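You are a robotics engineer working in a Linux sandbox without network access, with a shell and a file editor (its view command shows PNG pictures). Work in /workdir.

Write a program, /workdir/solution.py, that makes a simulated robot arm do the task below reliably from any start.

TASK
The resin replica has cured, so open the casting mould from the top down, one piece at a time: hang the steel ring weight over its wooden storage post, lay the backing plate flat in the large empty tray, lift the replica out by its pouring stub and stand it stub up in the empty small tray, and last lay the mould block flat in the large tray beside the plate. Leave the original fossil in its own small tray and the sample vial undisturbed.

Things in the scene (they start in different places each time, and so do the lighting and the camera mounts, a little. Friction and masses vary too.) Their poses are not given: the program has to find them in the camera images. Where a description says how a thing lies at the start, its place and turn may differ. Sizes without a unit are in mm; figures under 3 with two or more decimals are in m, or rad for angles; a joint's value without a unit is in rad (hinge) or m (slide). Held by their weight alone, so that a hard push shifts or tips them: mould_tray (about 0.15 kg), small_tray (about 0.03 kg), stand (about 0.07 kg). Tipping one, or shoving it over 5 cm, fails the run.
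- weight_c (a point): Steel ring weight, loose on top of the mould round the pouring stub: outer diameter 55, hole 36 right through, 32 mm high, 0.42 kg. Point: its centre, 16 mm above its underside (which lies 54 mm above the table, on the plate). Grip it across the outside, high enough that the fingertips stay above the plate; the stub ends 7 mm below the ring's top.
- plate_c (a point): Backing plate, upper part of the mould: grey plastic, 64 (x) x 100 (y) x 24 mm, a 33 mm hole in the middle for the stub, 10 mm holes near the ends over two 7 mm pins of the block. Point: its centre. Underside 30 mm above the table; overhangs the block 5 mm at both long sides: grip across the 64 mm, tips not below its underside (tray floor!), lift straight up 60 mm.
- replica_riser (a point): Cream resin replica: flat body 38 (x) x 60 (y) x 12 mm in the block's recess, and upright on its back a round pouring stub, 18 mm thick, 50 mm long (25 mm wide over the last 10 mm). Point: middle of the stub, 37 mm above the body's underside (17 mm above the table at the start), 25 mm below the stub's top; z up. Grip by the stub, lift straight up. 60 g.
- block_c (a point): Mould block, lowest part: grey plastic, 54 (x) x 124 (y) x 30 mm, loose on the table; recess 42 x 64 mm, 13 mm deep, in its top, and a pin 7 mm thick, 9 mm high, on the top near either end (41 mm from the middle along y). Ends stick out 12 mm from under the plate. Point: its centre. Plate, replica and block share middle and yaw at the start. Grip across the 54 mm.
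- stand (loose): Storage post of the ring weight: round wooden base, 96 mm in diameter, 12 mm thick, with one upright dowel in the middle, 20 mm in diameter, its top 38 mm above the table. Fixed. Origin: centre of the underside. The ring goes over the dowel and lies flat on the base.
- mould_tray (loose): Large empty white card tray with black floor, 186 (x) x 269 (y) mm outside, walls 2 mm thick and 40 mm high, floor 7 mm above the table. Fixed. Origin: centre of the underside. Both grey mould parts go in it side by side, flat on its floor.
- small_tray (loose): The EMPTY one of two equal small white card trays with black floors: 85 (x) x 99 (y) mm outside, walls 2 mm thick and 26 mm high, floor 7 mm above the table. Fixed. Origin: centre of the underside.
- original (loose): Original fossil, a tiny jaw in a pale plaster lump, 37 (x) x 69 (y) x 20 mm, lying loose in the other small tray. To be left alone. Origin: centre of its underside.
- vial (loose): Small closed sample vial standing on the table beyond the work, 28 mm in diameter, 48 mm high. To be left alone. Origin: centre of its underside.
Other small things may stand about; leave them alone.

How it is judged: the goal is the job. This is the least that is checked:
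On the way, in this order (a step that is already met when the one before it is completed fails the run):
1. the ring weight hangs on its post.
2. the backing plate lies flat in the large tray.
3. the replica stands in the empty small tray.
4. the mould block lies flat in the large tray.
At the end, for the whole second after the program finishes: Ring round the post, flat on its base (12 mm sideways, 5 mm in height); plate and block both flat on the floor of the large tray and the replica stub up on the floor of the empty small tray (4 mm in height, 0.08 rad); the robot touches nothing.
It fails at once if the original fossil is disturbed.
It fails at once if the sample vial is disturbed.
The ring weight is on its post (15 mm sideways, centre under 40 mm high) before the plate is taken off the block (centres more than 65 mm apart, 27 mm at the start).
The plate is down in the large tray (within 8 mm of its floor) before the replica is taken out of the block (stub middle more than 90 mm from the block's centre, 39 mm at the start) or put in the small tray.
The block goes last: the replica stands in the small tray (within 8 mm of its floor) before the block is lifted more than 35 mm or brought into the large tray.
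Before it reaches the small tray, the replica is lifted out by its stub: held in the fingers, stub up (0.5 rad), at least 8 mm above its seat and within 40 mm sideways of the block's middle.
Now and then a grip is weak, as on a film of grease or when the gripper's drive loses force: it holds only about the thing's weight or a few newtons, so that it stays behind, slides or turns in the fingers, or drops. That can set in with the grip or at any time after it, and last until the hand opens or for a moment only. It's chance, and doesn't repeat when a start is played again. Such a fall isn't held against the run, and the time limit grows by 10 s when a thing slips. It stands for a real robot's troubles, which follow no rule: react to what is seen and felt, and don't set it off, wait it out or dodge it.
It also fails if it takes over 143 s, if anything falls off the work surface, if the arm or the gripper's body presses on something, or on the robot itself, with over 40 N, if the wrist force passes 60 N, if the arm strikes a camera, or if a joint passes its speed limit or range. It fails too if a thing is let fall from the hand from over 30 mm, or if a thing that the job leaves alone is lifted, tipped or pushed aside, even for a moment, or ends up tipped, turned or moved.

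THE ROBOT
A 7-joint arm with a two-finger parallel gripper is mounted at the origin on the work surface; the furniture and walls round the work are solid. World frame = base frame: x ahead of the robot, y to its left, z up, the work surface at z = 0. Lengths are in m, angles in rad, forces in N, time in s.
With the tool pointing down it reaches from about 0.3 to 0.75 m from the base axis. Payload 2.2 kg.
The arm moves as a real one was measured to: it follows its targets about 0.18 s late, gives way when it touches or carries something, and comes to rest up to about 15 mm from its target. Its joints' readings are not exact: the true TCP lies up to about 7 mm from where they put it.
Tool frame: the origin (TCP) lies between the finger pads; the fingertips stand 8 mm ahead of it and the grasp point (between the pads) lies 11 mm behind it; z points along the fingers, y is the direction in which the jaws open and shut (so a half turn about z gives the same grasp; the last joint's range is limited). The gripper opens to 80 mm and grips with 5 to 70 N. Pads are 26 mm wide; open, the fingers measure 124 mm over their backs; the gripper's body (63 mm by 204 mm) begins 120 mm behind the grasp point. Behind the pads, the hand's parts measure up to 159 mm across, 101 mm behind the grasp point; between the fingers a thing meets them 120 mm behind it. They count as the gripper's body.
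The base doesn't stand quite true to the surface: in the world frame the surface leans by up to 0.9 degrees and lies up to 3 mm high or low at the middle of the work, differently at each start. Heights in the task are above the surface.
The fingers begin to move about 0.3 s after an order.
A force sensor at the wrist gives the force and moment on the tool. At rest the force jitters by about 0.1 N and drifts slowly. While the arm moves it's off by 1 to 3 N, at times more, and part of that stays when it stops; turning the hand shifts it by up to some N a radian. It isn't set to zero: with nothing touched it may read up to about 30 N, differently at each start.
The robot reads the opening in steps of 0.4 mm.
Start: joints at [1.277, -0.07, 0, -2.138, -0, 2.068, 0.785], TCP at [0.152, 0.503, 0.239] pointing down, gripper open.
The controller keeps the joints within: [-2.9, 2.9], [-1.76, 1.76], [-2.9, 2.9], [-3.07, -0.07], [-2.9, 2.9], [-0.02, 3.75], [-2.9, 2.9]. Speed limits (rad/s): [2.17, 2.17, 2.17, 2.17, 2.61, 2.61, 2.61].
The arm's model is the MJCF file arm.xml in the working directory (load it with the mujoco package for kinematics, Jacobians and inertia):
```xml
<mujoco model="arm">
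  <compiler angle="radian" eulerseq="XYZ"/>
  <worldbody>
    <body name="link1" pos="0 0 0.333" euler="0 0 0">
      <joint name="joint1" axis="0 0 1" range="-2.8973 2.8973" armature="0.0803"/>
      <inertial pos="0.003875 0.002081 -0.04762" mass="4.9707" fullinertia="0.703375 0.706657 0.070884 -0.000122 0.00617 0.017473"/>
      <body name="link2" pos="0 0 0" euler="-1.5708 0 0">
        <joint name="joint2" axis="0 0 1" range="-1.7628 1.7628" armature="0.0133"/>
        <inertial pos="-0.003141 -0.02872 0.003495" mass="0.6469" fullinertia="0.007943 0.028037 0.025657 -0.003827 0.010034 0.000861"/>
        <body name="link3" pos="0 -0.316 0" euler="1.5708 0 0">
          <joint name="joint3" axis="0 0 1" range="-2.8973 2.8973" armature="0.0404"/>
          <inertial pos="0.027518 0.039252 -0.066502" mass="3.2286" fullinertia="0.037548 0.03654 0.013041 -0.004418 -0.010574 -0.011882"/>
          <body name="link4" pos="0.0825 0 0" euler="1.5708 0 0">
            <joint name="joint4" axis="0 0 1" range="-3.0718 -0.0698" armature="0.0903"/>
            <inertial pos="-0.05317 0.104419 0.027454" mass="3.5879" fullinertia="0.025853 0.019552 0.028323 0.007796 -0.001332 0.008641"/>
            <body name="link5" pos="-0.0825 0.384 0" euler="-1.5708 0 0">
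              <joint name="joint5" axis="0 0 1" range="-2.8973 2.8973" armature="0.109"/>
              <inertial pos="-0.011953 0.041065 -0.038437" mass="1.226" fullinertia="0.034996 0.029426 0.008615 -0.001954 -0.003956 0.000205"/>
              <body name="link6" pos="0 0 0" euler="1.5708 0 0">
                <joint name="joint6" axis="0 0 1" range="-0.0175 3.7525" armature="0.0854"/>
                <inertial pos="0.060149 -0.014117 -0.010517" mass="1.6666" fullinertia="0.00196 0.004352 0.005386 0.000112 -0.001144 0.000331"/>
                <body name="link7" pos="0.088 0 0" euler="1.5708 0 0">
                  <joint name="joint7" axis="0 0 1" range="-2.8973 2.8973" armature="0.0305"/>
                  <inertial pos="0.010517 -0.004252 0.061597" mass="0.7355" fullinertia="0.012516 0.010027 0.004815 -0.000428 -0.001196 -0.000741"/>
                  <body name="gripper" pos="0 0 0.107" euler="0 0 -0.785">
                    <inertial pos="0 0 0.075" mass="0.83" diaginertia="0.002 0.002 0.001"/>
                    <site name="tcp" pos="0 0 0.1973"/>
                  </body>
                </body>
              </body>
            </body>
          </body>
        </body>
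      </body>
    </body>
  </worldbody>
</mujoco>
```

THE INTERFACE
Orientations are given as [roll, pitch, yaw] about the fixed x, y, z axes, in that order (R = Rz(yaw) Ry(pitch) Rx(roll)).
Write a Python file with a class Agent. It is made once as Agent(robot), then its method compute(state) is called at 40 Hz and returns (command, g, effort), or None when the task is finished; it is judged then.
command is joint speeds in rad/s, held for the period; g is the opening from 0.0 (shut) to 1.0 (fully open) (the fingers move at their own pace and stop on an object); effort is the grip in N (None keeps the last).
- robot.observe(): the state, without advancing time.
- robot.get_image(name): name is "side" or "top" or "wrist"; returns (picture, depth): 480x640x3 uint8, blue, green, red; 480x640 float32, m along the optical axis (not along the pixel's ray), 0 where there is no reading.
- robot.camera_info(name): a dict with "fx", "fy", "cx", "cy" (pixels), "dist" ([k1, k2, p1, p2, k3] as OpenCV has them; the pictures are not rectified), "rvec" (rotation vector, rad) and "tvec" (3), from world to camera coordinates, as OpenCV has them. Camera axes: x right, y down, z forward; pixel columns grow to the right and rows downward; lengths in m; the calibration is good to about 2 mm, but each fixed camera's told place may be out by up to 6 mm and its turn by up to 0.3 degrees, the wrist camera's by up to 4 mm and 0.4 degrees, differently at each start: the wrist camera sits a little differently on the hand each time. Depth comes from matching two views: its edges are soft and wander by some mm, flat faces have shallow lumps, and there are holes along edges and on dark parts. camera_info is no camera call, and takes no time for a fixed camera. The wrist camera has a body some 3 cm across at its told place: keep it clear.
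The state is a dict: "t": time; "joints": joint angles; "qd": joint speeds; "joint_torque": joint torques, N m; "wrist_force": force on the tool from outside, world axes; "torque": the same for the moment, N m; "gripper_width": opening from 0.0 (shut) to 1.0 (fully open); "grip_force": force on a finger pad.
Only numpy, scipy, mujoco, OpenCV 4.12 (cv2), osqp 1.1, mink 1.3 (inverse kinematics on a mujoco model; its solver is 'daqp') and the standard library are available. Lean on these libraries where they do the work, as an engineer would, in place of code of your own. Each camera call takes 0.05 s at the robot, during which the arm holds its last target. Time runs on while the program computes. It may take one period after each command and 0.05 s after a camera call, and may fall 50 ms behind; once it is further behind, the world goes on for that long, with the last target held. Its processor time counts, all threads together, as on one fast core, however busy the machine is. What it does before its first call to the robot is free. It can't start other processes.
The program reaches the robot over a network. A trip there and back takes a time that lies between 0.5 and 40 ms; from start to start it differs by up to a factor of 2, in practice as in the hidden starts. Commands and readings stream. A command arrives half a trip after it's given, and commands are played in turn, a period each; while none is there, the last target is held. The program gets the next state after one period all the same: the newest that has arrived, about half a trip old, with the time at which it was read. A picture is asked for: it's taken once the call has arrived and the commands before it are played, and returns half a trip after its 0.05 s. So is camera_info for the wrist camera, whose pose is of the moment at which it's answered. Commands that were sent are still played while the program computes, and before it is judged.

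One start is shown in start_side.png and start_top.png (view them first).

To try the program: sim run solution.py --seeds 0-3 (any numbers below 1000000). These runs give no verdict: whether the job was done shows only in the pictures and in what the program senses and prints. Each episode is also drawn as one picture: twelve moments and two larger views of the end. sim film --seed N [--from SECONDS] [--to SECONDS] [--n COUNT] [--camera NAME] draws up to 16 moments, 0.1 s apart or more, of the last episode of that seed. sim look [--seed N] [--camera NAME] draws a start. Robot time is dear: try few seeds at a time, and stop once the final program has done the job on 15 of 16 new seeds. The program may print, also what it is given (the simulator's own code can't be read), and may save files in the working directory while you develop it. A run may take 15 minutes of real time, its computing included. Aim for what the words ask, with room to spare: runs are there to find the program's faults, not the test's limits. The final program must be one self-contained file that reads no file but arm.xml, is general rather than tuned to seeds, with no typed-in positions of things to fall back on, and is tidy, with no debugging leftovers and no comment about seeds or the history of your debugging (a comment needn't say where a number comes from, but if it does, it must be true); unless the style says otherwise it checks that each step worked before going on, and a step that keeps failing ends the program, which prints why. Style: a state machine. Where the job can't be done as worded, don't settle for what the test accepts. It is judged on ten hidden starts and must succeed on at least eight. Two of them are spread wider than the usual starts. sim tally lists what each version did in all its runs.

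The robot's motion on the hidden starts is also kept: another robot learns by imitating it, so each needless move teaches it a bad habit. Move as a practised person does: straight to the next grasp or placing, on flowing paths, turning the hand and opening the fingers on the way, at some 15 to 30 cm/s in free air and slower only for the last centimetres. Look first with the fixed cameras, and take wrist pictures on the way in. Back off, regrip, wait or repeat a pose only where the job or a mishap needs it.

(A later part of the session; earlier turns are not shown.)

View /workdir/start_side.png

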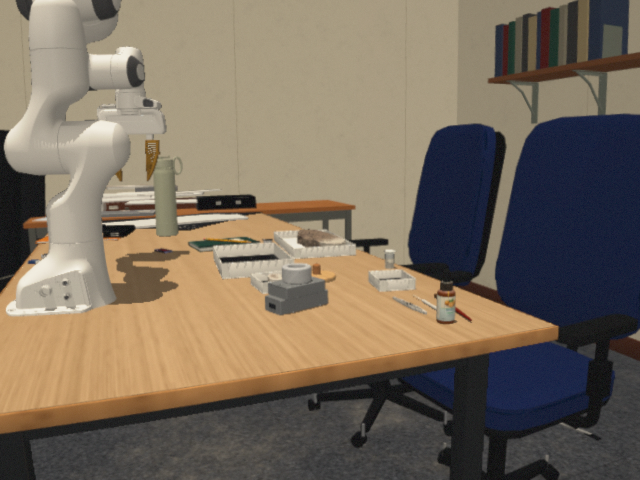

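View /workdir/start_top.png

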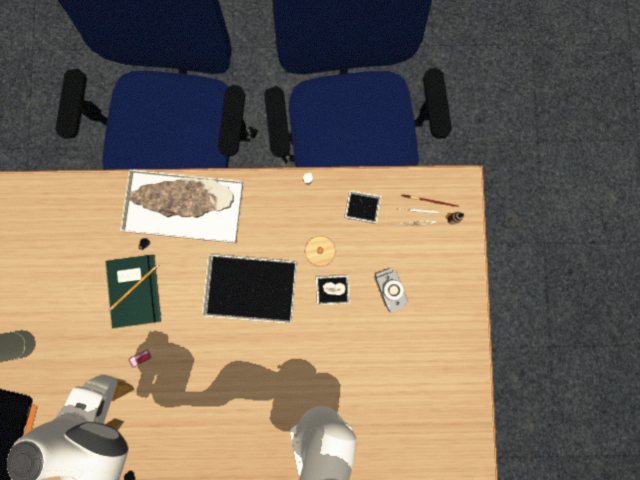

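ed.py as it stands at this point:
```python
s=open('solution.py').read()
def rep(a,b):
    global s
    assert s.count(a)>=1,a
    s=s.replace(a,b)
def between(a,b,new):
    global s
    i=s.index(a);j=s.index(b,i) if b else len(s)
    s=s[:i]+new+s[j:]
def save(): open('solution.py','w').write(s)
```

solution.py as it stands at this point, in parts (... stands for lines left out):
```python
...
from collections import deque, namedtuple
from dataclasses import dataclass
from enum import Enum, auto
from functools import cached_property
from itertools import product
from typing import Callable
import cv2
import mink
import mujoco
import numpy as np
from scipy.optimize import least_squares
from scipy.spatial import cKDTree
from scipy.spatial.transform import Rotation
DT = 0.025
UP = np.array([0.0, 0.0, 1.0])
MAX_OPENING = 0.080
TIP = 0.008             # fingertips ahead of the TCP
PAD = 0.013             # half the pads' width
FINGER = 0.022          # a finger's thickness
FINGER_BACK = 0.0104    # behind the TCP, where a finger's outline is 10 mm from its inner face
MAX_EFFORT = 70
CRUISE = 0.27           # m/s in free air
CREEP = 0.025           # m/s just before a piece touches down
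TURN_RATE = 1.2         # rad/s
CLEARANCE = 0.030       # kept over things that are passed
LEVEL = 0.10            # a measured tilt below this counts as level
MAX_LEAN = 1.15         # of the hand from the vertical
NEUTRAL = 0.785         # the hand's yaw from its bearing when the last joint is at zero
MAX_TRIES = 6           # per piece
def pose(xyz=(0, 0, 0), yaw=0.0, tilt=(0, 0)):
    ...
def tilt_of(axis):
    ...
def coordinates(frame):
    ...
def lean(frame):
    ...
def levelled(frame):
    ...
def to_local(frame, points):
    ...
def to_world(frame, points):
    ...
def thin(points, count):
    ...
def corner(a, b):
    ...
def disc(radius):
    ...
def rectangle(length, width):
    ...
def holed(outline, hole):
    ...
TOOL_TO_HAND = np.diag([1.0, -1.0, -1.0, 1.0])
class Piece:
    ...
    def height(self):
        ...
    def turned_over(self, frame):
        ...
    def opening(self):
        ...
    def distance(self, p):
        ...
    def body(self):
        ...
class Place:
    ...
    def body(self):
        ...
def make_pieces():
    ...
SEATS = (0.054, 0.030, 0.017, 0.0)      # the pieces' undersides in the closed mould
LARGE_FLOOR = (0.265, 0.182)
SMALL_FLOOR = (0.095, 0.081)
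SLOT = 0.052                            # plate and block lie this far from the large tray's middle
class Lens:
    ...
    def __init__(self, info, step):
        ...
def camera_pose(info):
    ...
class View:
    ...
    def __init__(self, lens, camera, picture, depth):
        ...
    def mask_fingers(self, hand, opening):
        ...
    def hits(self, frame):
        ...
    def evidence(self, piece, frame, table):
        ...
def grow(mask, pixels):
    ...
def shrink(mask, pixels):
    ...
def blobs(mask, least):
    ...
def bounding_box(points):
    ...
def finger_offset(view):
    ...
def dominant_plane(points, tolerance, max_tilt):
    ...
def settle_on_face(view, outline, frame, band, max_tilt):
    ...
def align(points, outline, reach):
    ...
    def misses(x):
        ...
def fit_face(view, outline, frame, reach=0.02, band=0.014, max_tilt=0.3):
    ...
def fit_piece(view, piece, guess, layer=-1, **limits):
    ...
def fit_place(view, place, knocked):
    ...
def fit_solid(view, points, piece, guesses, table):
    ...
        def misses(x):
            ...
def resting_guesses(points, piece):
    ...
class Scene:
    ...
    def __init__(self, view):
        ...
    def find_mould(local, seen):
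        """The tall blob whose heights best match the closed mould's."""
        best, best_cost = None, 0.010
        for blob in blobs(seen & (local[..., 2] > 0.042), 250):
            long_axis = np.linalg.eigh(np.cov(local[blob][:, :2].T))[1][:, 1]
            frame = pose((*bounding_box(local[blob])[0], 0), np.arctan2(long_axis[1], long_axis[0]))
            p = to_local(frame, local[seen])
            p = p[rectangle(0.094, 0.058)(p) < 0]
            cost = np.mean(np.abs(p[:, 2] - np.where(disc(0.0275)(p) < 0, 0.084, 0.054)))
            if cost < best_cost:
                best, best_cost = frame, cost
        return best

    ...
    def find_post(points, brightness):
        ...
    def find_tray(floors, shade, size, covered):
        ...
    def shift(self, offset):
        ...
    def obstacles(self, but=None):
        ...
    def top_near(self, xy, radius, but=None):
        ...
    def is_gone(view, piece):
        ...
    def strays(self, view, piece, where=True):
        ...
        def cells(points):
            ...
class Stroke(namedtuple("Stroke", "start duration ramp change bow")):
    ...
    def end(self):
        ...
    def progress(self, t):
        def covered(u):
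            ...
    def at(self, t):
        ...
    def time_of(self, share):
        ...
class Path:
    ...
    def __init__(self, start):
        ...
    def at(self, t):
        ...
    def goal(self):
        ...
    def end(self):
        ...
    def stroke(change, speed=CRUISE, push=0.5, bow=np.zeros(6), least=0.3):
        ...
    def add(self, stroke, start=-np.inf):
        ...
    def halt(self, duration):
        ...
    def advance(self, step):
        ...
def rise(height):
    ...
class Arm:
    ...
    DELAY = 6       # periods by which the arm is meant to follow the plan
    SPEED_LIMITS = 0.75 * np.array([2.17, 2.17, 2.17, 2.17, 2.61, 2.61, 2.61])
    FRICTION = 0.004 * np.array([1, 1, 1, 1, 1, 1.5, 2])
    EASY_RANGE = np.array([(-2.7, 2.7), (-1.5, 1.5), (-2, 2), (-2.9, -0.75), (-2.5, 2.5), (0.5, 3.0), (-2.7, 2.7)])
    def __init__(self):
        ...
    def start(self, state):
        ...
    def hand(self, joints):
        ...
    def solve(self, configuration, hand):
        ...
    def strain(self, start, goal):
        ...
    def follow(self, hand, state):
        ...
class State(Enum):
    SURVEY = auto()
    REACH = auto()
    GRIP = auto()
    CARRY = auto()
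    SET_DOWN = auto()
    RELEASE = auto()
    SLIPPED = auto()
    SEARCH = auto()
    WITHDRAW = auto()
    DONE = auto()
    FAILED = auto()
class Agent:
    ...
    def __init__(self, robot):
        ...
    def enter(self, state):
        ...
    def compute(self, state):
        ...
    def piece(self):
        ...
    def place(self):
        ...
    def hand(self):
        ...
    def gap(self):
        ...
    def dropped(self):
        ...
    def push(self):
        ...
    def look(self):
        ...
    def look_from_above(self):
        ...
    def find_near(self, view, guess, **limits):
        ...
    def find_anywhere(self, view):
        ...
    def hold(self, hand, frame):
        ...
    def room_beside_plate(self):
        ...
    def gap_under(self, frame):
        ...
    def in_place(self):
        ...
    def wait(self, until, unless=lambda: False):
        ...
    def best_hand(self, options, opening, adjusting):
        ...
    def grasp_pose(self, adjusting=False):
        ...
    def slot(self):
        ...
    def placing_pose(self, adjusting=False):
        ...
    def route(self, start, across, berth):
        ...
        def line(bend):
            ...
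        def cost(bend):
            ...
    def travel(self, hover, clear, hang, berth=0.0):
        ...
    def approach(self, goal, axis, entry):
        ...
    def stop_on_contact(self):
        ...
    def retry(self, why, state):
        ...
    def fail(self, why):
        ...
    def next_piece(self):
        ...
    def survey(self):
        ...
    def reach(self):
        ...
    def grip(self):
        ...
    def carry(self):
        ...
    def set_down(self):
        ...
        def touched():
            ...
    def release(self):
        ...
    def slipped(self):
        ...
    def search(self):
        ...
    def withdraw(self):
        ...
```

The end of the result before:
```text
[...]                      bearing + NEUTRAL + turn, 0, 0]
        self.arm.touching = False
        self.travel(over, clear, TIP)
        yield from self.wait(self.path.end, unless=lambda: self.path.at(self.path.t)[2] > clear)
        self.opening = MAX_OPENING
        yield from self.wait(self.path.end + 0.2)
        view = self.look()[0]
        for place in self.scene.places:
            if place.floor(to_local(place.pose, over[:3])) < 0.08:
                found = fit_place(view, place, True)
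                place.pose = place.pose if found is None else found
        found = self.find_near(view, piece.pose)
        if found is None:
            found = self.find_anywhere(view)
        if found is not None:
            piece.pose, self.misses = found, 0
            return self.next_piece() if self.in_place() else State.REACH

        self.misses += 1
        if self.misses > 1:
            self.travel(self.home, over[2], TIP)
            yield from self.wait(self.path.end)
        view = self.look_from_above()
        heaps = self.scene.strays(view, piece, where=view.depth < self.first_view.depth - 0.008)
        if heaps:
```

```bash
cd /workdir && md5sum solution.py && sim run solution.py --seeds 300-303; cat ends.py; python ends.py 300 301 302 303
```

View /workdir/m.png

```text
ef14542cbeb9cf62cd4a82cfe062f40a  solution.py
seed 300: ran (34.64 s, 0.18 s of it while the program computed)
  peaks (forces smoothed over 0.04 s; joint_speed as a share of its limit): {'wrist_N': 5.76, 'joint_speed': 0.43}
  printed:
    The mould is open and all four pieces are in their places.
seed 301: ran (35.61 s, 0.23 s of it while the program computed)
  peaks (forces smoothed over 0.04 s; joint_speed as a share of its limit): {'wrist_N': 6.06, 'joint_speed': 0.4}
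  printed:
    The mould is open and all four pieces are in their places.
seed 302: ran (35.06 s, 0.23 s of it while the program computed)
  peaks (forces smoothed over 0.04 s; joint_speed as a share of its limit): {'wrist_N': 6.7, 'joint_speed': 0.38}
  printed:
    The mould is open and all four pieces are in their places.
seed 303: ran (32.37 s, 0.23 s of it while the program computed)
  peaks (forces smoothed over 0.04 s; joint_speed as a share of its limit): {'wrist_N': 9.07, 'joint_speed': 0.61}
  printed:
    The mould is open and all four pieces are in their places.
seed 300 drawn, picture: /workdir/pics/film_62_300.png
seed 301 drawn, picture: /workdir/pics/film_62_301.png
seed 302 drawn, picture: /workdir/pics/film_62_302.png
seed 303 drawn, picture: /workdir/pics/film_62_303.png
4 run
import cv2,sys,glob,os,numpy as np
o=[]
for s in sys.argv[1:]:
    f=max(glob.glob(f'pics/film_*_{s}.png'),key=os.path.getmtime);I=cv2.imread(f)[675:]
    T=cv2.resize(I[120:370,720:1120],None,fx=1.8,fy=1.8,interpolation=cv2.INTER_CUBIC);J=np.hstack([cv2.resize(I[:,:600],(300,225)),]);J=np.vstack([J,J*0]);J=np.hstack([J,T]);cv2.putText(J,s,(10,300),0,1.5,(255,255,255),2);o.append(J)
cv2.imwrite('m.png',np.vstack([np.hstack(o[i:i+2]) for i in range(0,len(o),2)]))
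```

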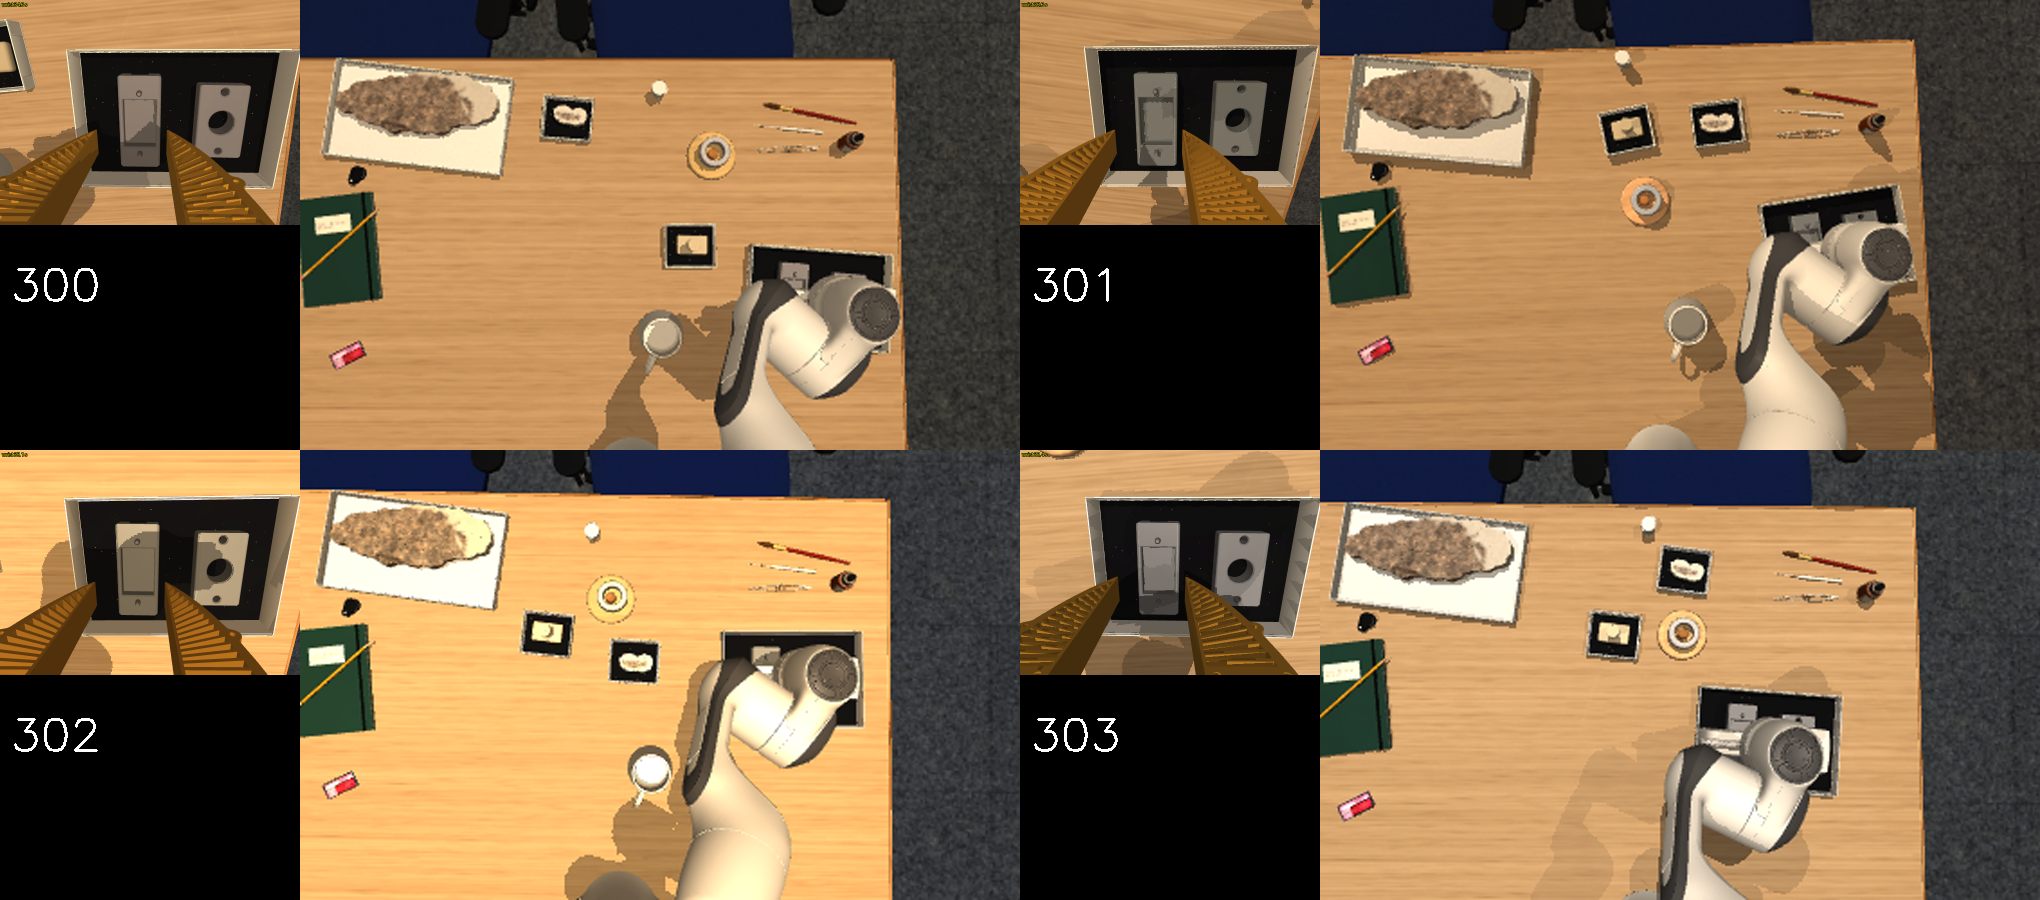

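```bash
cd /workdir && sim run solution.py --seeds 304-307; python ends.py 304 305 306 307
```

View /workdir/m.png

```text
seed 304: ran (33.16 s, 0.2 s of it while the program computed)
  peaks (forces smoothed over 0.04 s; joint_speed as a share of its limit): {'wrist_N': 7.65, 'joint_speed': 0.49}
  printed:
    The mould is open and all four pieces are in their places.
seed 305: ran (34.72 s, 0.23 s of it while the program computed)
  peaks (forces smoothed over 0.04 s; joint_speed as a share of its limit): {'wrist_N': 6.57, 'joint_speed': 0.57}
  printed:
    The mould is open and all four pieces are in their places.
seed 306: ran (34.19 s, 0.21 s of it while the program computed)
  peaks (forces smoothed over 0.04 s; joint_speed as a share of its limit): {'wrist_N': 6.01, 'joint_speed': 0.27}
  printed:
    The mould is open and all four pieces are in their places.
seed 307: ran (38.03 s, 0.2 s of it while the program computed)
  peaks (forces smoothed over 0.04 s; joint_speed as a share of its limit): {'wrist_N': 7.47, 'joint_speed': 0.43}
  printed:
    mould block: slipped out of the fingers
    The mould is open and all four pieces are in their places.
seed 304 drawn, picture: /workdir/pics/film_66_304.png
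seed 305 drawn, picture: /workdir/pics/film_66_305.png
seed 306 drawn, picture: /workdir/pics/film_66_306.png
seed 307 drawn, picture: /workdir/pics/film_66_307.png
4 run
```

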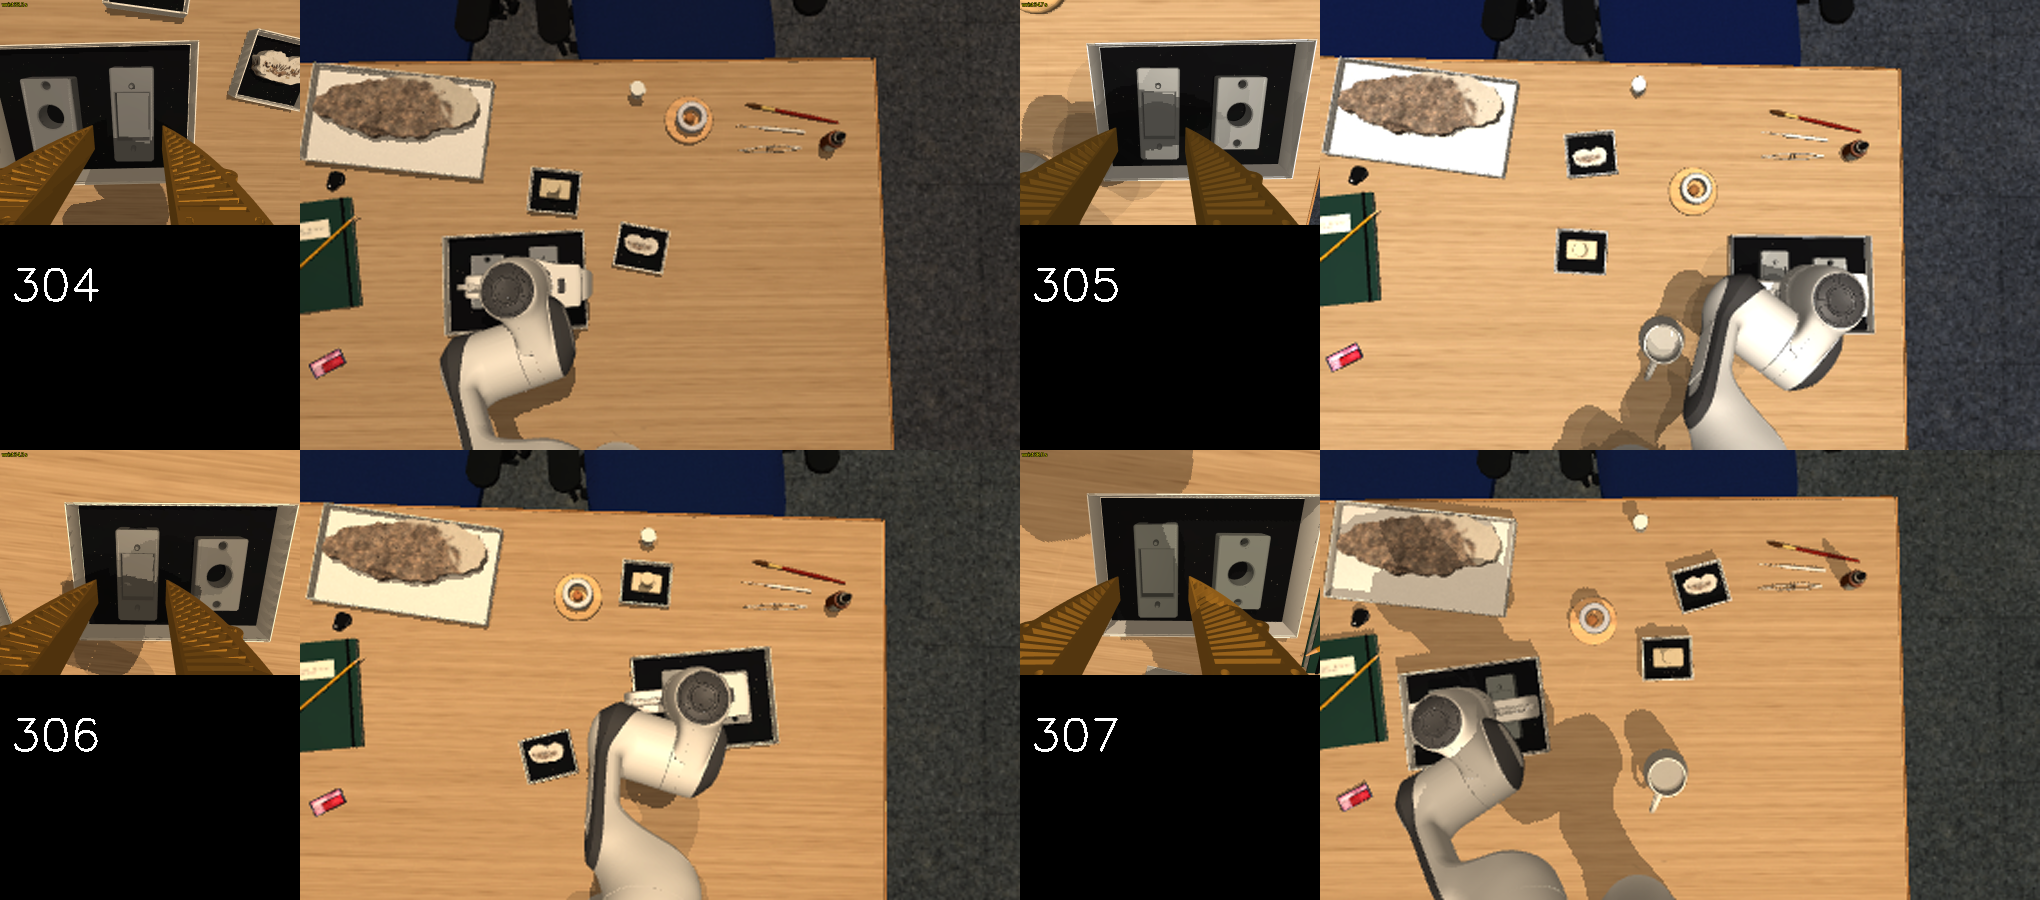

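```bash
cd /workdir && sim run solution.py --seeds 308-311; python ends.py 308 309 310 311
```

View /workdir/m.png

```text
seed 308: ran (34.72 s, 0.25 s of it while the program computed)
  peaks (forces smoothed over 0.04 s; joint_speed as a share of its limit): {'wrist_N': 7.28, 'joint_speed': 0.49}
  printed:
    The mould is open and all four pieces are in their places.
seed 309: ran (36.98 s, 0.23 s of it while the program computed)
  peaks (forces smoothed over 0.04 s; joint_speed as a share of its limit): {'wrist_N': 6.46, 'joint_speed': 0.58}
  printed:
    The mould is open and all four pieces are in their places.
seed 310: ran (37.85 s, 0.27 s of it while the program computed)
  peaks (forces smoothed over 0.04 s; joint_speed as a share of its limit): {'wrist_N': 6.34, 'joint_speed': 0.38}
  printed:
    The mould is open and all four pieces are in their places.
seed 311: ran (36.51 s, 0.23 s of it while the program computed)
  peaks (forces smoothed over 0.04 s; joint_speed as a share of its limit): {'wrist_N': 6.84, 'joint_speed': 0.29}
  printed:
    The mould is open and all four pieces are in their places.
seed 308 drawn, picture: /workdir/pics/film_70_308.png
seed 309 drawn, picture: /workdir/pics/film_70_309.png
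seed 310 drawn, picture: /workdir/pics/film_70_310.png
seed 311 drawn, picture: /workdir/pics/film_70_311.png
4 run
```

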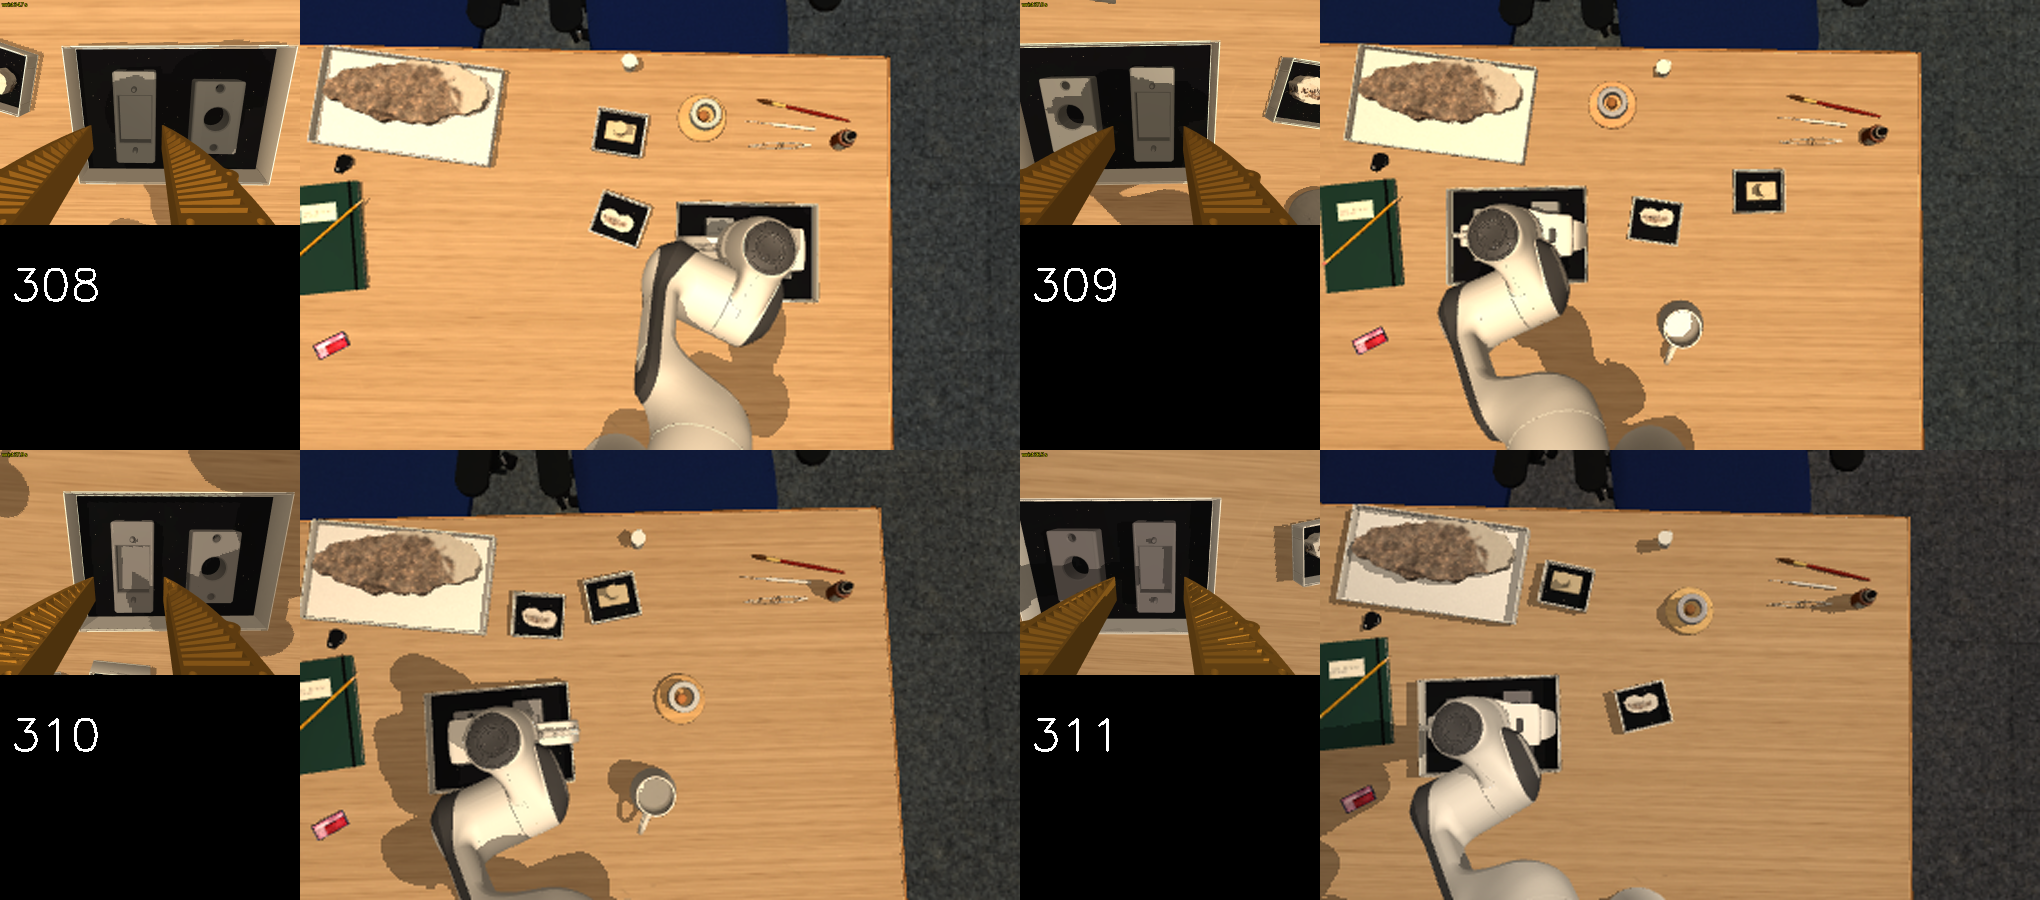

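```bash
cd /workdir && sim run solution.py --seeds 312-315; python ends.py 312 313 314 315
```

View /workdir/m.png

```text
seed 312: ran (37.47 s, 0.29 s of it while the program computed)
  peaks (forces smoothed over 0.04 s; joint_speed as a share of its limit): {'wrist_N': 7.28, 'joint_speed': 0.49}
  printed:
    mould block: slipped out of the fingers
    The mould is open and all four pieces are in their places.
seed 313: ran (38.84 s, 0.24 s of it while the program computed)
  peaks (forces smoothed over 0.04 s; joint_speed as a share of its limit): {'wrist_N': 6.31, 'joint_speed': 0.39}
  printed:
    The mould is open and all four pieces are in their places.
seed 314: ran (2.38 s, 0.56 s of it while the program computed)
  peaks (forces smoothed over 0.04 s; joint_speed as a share of its limit): {'wrist_N': 0.04, 'joint_speed': 0.0}
  printed:
    Giving up: the top camera does not show the mould.
seed 315: ran (31.34 s, 0.24 s of it while the program computed)
  peaks (forces smoothed over 0.04 s; joint_speed as a share of its limit): {'wrist_N': 6.54, 'joint_speed': 0.62}
  printed:
    The mould is open and all four pieces are in their places.
seed 312 drawn, picture: /workdir/pics/film_74_312.png
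seed 313 drawn, picture: /workdir/pics/film_74_313.png
seed 314 drawn, picture: /workdir/pics/film_74_314.png
seed 315 drawn, picture: /workdir/pics/film_74_315.png
4 run
```

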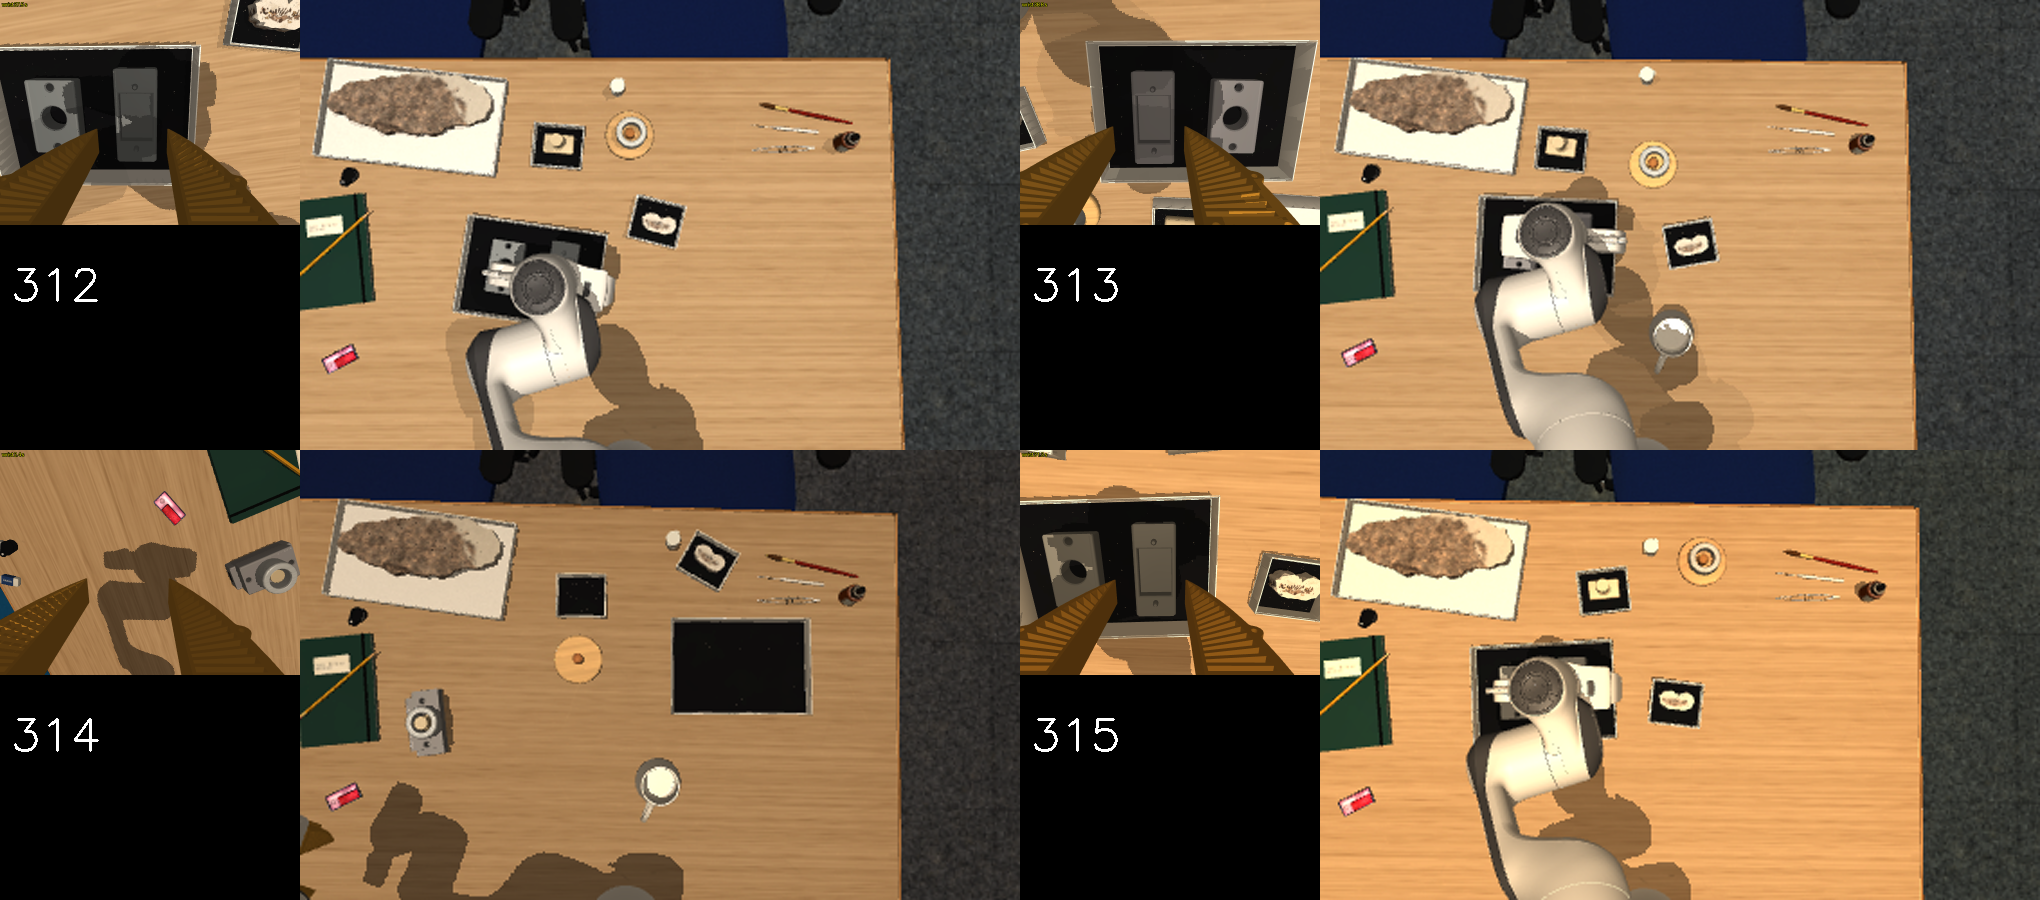

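```bash
cd /workdir && ls data | head -80; cat > mm.py <<'E'
import solution as S,pickle,glob,numpy as np
from solution import *
orig=S.Scene.find_mould
def spy(local,seen):
    rows=[]
    for blob in blobs(seen & (local[..., 2] > 0.042), 100):
        ax = np.linalg.eigh(np.cov(local[blob][:, :2].T))[1][:, 1]
        c,l,w,y=bounding_box(local[blob])
        frame = pose((*c, 0), np.arctan2(ax[1], ax[0]))
        p = to_local(frame, local[seen]); p = p[rectangle(0.094, 0.058)(p) < 0]
        e=p[:, 2] - np.where(disc(0.0275)(p) < 0, 0.084, 0.054)
        rows.append((np.mean(np.abs(e))*1e3,np.median(e)*1e3,blob.sum(),*c,l*1e3,w*1e3))
    rows.sort()
    print(' | '.join('cost %4.1f med %5.1f n %4d xy %.2f %5.2f %3.0fx%3.0f'%r for r in rows[:3]))
    return orig(local,seen)
S.Scene.find_mould=staticmethod(spy)
for f in sorted(glob.glob('data/cap_*.pkl')):
    d=pickle.load(open(f,'rb'));im,dep,c=d['top'];print(f[9:-4],end=' ')
    S.Scene(S.View(S.Lens(c,1),S.camera_pose(c),im,dep))
E
OMP_NUM_THREADS=1 python mm.py; sim tally | tail -15; cat cap*.py | head -30
```

```text
cap_0fd081.pkl
cap_1.pkl
cap_13b170.pkl
cap_1ce40c.pkl
cap_2.pkl
cap_2b01b9.pkl
cap_2f9a34.pkl
cap_3.pkl
cap_315721.pkl
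cap_36c1e2.pkl
cap_4.pkl
cap_42ade8.pkl
cap_43f1a6.pkl
cap_5.pkl
cap_56cf3b.pkl
cap_5e28f9.pkl
cap_5e8648.pkl
cap_6.pkl
cap_77b655.pkl
cap_81ecf8.pkl
cap_83ccf8.pkl
cap_8ebfe9.pkl
cap_9c8eb2.pkl
cap_b03108.pkl
cap_b0ff30.pkl
cap_ca88b8.pkl
cap_cec8e4.pkl
cap_d408e5.pkl
cap_e3c4aa.pkl
cap_e9b9d9.pkl
ex_716338.pkl
ex_96e6e3.pkl
p707.npy
run_d2ba73.pkl
0fd081 cost  8.2 med  -1.3 n  706 xy 0.34 -0.26 100x 66 | cost 42.0 med -45.5 n  179 xy 0.28 -0.05  82x 50 | cost 47.7 med -50.5 n  106 xy 0.23 -0.06  93x 28
1 cost  7.8 med  -2.4 n  742 xy 0.35  0.39 106x 71 | cost 52.3 med -53.6 n  104 xy 0.64 -0.42  40x 28
13b170 cost  8.5 med  -0.6 n  738 xy 0.35  0.24 103x 68 | cost 54.0 med -54.6 n  105 xy 0.63 -0.43  31x 29
1ce40c cost  7.6 med  -1.4 n  679 xy 0.38 -0.31 104x 65 | cost 53.6 med -54.3 n  101 xy 0.64 -0.43  33x 31
2 cost  7.6 med  -2.0 n  632 xy 0.55 -0.18 104x 67
2b01b9 cost  7.9 med  -2.2 n  675 xy 0.49  0.22 106x 71 | cost 49.7 med -51.1 n  274 xy 0.25 -0.06 111x 77 | cost 53.8 med -55.5 n  109 xy 0.63 -0.43  36x 35
2f9a34 cost  8.1 med  -1.7 n  604 xy 0.43 -0.34 100x 66 | cost 47.6 med -50.8 n  336 xy 0.26 -0.06 108x 84
3 cost  8.5 med  -2.1 n  691 xy 0.34  0.33 103x 68 | cost 53.7 med -55.5 n  105 xy 0.64 -0.43  36x 30
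315721 cost  9.5 med  -1.3 n  648 xy 0.54 -0.34 105x 65 | cost 40.1 med -41.2 n  186 xy 0.28 -0.05  81x 62 | cost 46.0 med -48.2 n  104 xy 0.24 -0.05  84x 27
36c1e2 cost  8.4 med  -2.3 n  674 xy 0.39 -0.25 105x 64 | cost 45.4 med -44.4 n  330 xy 0.26 -0.05 105x 87 | cost 53.8 med -54.5 n  106 xy 0.64 -0.43  33x 31
4 cost  8.0 med  -1.8 n  685 xy 0.52 -0.34 101x 72 | cost 49.7 med -53.0 n  278 xy 0.25 -0.05 106x 79 | cost 52.6 med -54.4 n  106 xy 0.63 -0.42  33x 31
42ade8 cost  9.8 med  -2.7 n  647 xy 0.40  0.22 103x 65 | cost 41.7 med -44.2 n  165 xy 0.28 -0.05  80x 58
43f1a6 cost  8.7 med  -2.2 n  690 xy 0.40 -0.33 110x 71 | cost 40.5 med -42.5 n  179 xy 0.28 -0.05  82x 59
5 cost  8.7 med  -2.3 n  605 xy 0.42  0.41 103x 61 | cost 44.1 med -41.5 n  234 xy 0.27 -0.06  88x 75
56cf3b cost  8.1 med  -1.7 n  652 xy 0.42  0.30 106x 62 | cost 39.5 med -41.3 n  203 xy 0.28 -0.06  76x 56 | cost 47.2 med -49.1 n  103 xy 0.23 -0.05  79x 38
5e28f9 cost  7.8 med  -1.2 n  681 xy 0.41  0.33 104x 66 | cost 48.7 med -53.1 n  291 xy 0.25 -0.06 107x 75
5e8648 cost  8.9 med  -2.0 n  665 xy 0.49 -0.24 104x 69 | cost 44.4 med -44.3 n  300 xy 0.27 -0.04 105x 81 | cost 52.8 med -54.4 n  100 xy 0.64 -0.42  43x 26
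6 cost  7.5 med  -1.7 n  683 xy 0.45 -0.39 106x 67 | cost 42.9 med -44.3 n  144 xy 0.28 -0.06  84x 52 | cost 54.2 med -55.3 n  100 xy 0.64 -0.43  42x 27
77b655 cost  7.6 med  -2.6 n  666 xy 0.51 -0.27 101x 69
81ecf8 cost  8.3 med  -3.6 n  625 xy 0.49  0.37 104x 62 | cost 44.0 med -44.1 n  306 xy 0.25 -0.05 106x 78 | cost 53.9 med -54.5 n  102 xy 0.63 -0.42  29x 29
83ccf8 cost  7.6 med  -1.4 n  665 xy 0.49 -0.27 103x 65 | cost 48.4 med -49.2 n  290 xy 0.26 -0.05 109x 79
8ebfe9 cost  9.3 med  -0.3 n  650 xy 0.38 -0.30 105x 63
9c8eb2 cost  8.1 med  -0.6 n  666 xy 0.44  0.28 107x 64 | cost 52.2 med -52.6 n  102 xy 0.64 -0.42  35x 28
b03108 cost  7.4 med  -0.4 n  664 xy 0.42  0.41 105x 64 | cost 48.9 med -50.5 n  288 xy 0.26 -0.04 108x 76
b0ff30 cost  8.6 med  -1.9 n  690 xy 0.35 -0.23 104x 65 | cost 51.6 med -54.0 n  117 xy 0.63 -0.43  40x 31
ca88b8 cost  8.2 med  -1.2 n  666 xy 0.47  0.31 109x 63
cec8e4 cost  7.5 med  -1.7 n  698 xy 0.40 -0.25 109x 66 | cost 42.0 med -44.8 n  180 xy 0.29 -0.05  78x 51 | cost 53.3 med -54.2 n  105 xy 0.64 -0.42  32x 29
d408e5 cost  7.7 med  -0.7 n  674 xy 0.37 -0.30 104x 66 | cost 39.8 med -42.3 n  197 xy 0.28 -0.05  82x 59
e3c4aa cost  8.3 med  -1.6 n  651 xy 0.46 -0.33 104x 67 | cost 49.3 med -54.0 n  274 xy 0.25 -0.05 105x 79 | cost 52.4 med -53.0 n  107 xy 0.64 -0.42  35x 31
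e9b9d9 cost  7.1 med  -1.0 n  661 xy 0.49 -0.37 107x 69 | cost 48.3 med -51.9 n  288 xy 0.26 -0.07 104x 80
versions 1-2: 8 runs
version 3, dev.py: 2 runs, on seeds 1-2; peak wrist force 6 N, highest fall 0 mm, largest shift of a thing to be left alone 0 mm
version 4, dev.py: 2 runs, on seeds 2-3; peak wrist force 6 N, highest fall 0 mm, largest shift of a thing to be left alone 0 mm
version 5, dev.py: 2 runs, on seeds 4-5; peak wrist force 13 N, highest fall 85 mm, largest shift of a thing to be left alone 0 mm
version 6, dev.py: 3 runs, on seeds 5-7; peak wrist force 6 N, highest fall 78 mm, largest shift of a thing to be left alone 0 mm
version 7, cap.py: 24 runs, on seeds 100-123; peak wrist force 0 N, highest fall 0 mm, largest shift of a thing to be left alone 0 mm
version 8, dev.py: 2 runs, on seeds 8-9; peak wrist force 20 N, highest fall 69 mm, largest shift of a thing to be left alone 0 mm
version 9, dev.py: 3 runs, on seeds 10-12; peak wrist force 22 N, highest fall 93 mm, largest shift of a thing to be left alone 0 mm
version 10, dev.py: 3 runs, on seeds 10-12; peak wrist force 29 N, highest fall 66 mm, largest shift of a thing to be left alone 0 mm
version 11, dev.py: 4 runs, on seeds 12-15; peak wrist force 16 N, highest fall 82 mm, largest shift of a thing to be left alone 0 mm
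version 12, solution.py: 4 runs, on seeds 200-203; peak wrist force 10 N, highest fall 0 mm, largest shift of a thing to be left alone 0 mm
version 13, dev.py: 1 runs, on seeds 16; peak wrist force 6 N, highest fall 0 mm, largest shift of a thing to be left alone 0 mm
version 14, solution.py as it stands: 16 runs, on seeds 300-315; peak wrist force 9 N, highest fall 0 mm, largest shift of a thing to be left alone 0 mm
import pickle,time,numpy as np,os
class Agent:
    def __init__(s,robot):
        s.r=robot
    def compute(s,st):
        d={'st':st}
        for n in('top','wrist'):
            d[n]=(*s.r.get_image(n),s.r.camera_info(n))
        import hashlib
        h=hashlib.md5(d['top'][2]['tvec'].__repr__().encode()).hexdigest()[:6]
        pickle.dump(d,open(f'/workdir/data/cap_{h}.pkl','wb'))
        print(h)
        return None
```

```bash
cd /workdir && cat > mm2.py <<'E'
import solution as S,pickle,glob,numpy as np,cv2
from solution import *
mt=cv2.matchTemplate
out=[]
def spy_mt(h,s,m,mask):
    c=mt(h,s,m,mask=mask);r=np.sqrt(np.maximum(c/mask.sum(),0))*1e3
    b=np.unravel_index(np.argmin(r),r.shape);I,J=np.indices(r.shape)
    out.append('post %.1f next %.1f'%(r.min(),r[np.hypot(I-b[0],J-b[1])>12].min()));return c
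cv2.matchTemplate=spy_mt
ot=S.Scene.find_tray
def spy(floors,shade,size,covered):
    rows=[]
    for limit in (0.25, 0.4, 0.5, 0.6, 0.7):
        dark = shade < limit
        for blob in blobs(dark if covered else grow(shrink(dark, 1), 1), 250):
            centre, length, width, yaw = bounding_box(floors[blob])
            frame = pose((*centre, 0), yaw)
            cost = abs(length / size[0] - 1) + abs(width / size[1] - 1)
            inside = rectangle(length, width)((floors - centre) @ frame[:2, :2]) < -0.004
            cost += abs(np.mean(~blob[inside]) - covered) if inside.any() else 9
            rows.append((cost,*centre,limit,blob.sum()))
    rows.sort();b=rows[0];o=[r for r in rows if np.hypot(r[1]-b[1],r[2]-b[2])>.04]
    out.append('%.2f(n%d) next %.2f'%(b[0],b[4],o[0][0]));return ot(floors,shade,size,covered)
S.Scene.find_tray=staticmethod(spy)
for f in sorted(glob.glob('data/cap_*.pkl')):
    d=pickle.load(open(f,'rb'));im,dep,c=d['top'];out.clear()
    S.Scene(S.View(S.Lens(c,1),S.camera_pose(c),im,dep));print('%6s'%f[9:-4],' | '.join(out))
E
OMP_NUM_THREADS=1 python mm2.py
```

```text
0fd081 post 3.0 next 6.1 | 0.03(n4833) next 0.86 | 0.09(n714) next 0.47 | 0.08(n506) next 0.45
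     1 post 2.7 next 7.5 | 0.02(n4884) next 0.90 | 0.05(n744) next 0.44 | 0.07(n461) next 0.50
13b170 post 2.5 next 6.3 | 0.02(n5099) next 0.87 | 0.04(n744) next 0.41 | 0.09(n461) next 0.41
1ce40c post 3.2 next 8.0 | 0.02(n4747) next 0.84 | 0.05(n757) next 0.40 | 0.13(n440) next 0.41
     2 post 2.7 next 5.9 | 0.03(n4753) next 0.81 | 0.03(n728) next 0.43 | 0.07(n476) next 0.48
2b01b9 post 2.5 next 6.2 | 0.02(n4829) next 0.85 | 0.10(n698) next 0.46 | 0.12(n477) next 0.47
2f9a34 post 2.5 next 6.1 | 0.03(n4856) next 0.90 | 0.02(n763) next 0.38 | 0.08(n517) next 0.42
     3 post 2.4 next 5.9 | 0.02(n4883) next 0.86 | 0.09(n677) next 0.42 | 0.07(n489) next 0.45
315721 post 3.0 next 5.9 | 0.03(n4700) next 0.87 | 0.04(n725) next 0.37 | 0.07(n517) next 0.46
36c1e2 post 2.7 next 6.5 | 0.03(n4924) next 0.47 | 0.08(n742) next 0.45 | 0.11(n499) next 0.48
     4 post 2.6 next 5.9 | 0.03(n4962) next 0.87 | 0.05(n756) next 0.42 | 0.12(n531) next 0.20
42ade8 post 2.3 next 7.8 | 0.03(n4744) next 0.62 | 0.06(n722) next 0.41 | 0.09(n511) next 0.46
43f1a6 post 2.6 next 6.2 | 0.05(n4678) next 0.83 | 0.12(n673) next 0.52 | 0.12(n423) next 0.52
     5 post 2.7 next 6.8 | 0.01(n4652) next 0.79 | 0.03(n733) next 0.44 | 0.10(n479) next 0.42
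56cf3b post 2.4 next 5.8 | 0.02(n4895) next 0.91 | 0.06(n772) next 0.48 | 0.09(n513) next 0.44
5e28f9 post 2.3 next 7.3 | 0.01(n4879) next 0.85 | 0.00(n763) next 0.40 | 0.09(n497) next 0.40
5e8648 post 2.3 next 6.1 | 0.04(n4634) next 0.88 | 0.09(n688) next 0.45 | 0.09(n472) next 0.46
     6 post 3.0 next 6.2 | 0.01(n4807) next 0.86 | 0.04(n737) next 0.40 | 0.07(n485) next 0.42
77b655 post 2.5 next 6.8 | 0.04(n4851) next 0.85 | 0.08(n729) next 0.36 | 0.08(n468) next 0.47
81ecf8 post 3.0 next 6.2 | 0.03(n4765) next 0.77 | 0.07(n718) next 0.41 | 0.10(n448) next 0.49
83ccf8 post 2.4 next 5.6 | 0.03(n4854) next 0.87 | 0.03(n752) next 0.33 | 0.09(n505) next 0.32
8ebfe9 post 2.2 next 7.2 | 0.02(n4617) next 0.85 | 0.10(n685) next 0.50 | 0.09(n445) next 0.52
9c8eb2 post 2.3 next 6.4 | 0.02(n4679) next 0.80 | 0.04(n701) next 0.46 | 0.09(n496) next 0.42
b03108 post 2.9 next 6.3 | 0.02(n4844) next 0.85 | 0.03(n734) next 0.38 | 0.08(n465) next 0.44
b0ff30 post 2.4 next 6.0 | 0.01(n5034) next 0.87 | 0.07(n725) next 0.44 | 0.07(n482) next 0.28
ca88b8 post 2.7 next 6.3 | 0.05(n4484) next 0.97 | 0.04(n665) next 0.48 | 0.10(n461) next 0.42
cec8e4 post 3.0 next 7.8 | 0.04(n4683) next 0.57 | 0.09(n710) next 0.39 | 0.11(n454) next 0.49
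d408e5 post 2.6 next 5.9 | 0.03(n4777) next 0.88 | 0.02(n725) next 0.33 | 0.10(n443) next 0.41
e3c4aa post 2.5 next 6.0 | 0.02(n4927) next 0.87 | 0.03(n740) next 0.45 | 0.11(n471) next 0.36
e9b9d9 post 3.1 next 6.2 | 0.03(n4852) next 0.86 | 0.09(n707) next 0.41 | 0.14(n436) next 0.48
```

```bash
cd /workdir && python - <<'E'
from ed import *
rep('best, best_cost = None, 0.010\n','best, best_cost = None, 0.020\n')
save()
E
grep -n "None, 0.020" solution.py; md5sum solution.py; sim run solution.py --seeds 314
```

```text
471:        best, best_cost = None, 0.020
47f31a857b90b353bc125ac9d84365cb  solution.py
seed 314: ran (34.12 s, 0.17 s of it while the program computed)
  peaks (forces smoothed over 0.04 s; joint_speed as a share of its limit): {'wrist_N': 7.07, 'joint_speed': 0.59}
  printed:
    The mould is open and all four pieces are in their places.
seed 314 drawn, picture: /workdir/pics/film_75_314.png
1 run
```

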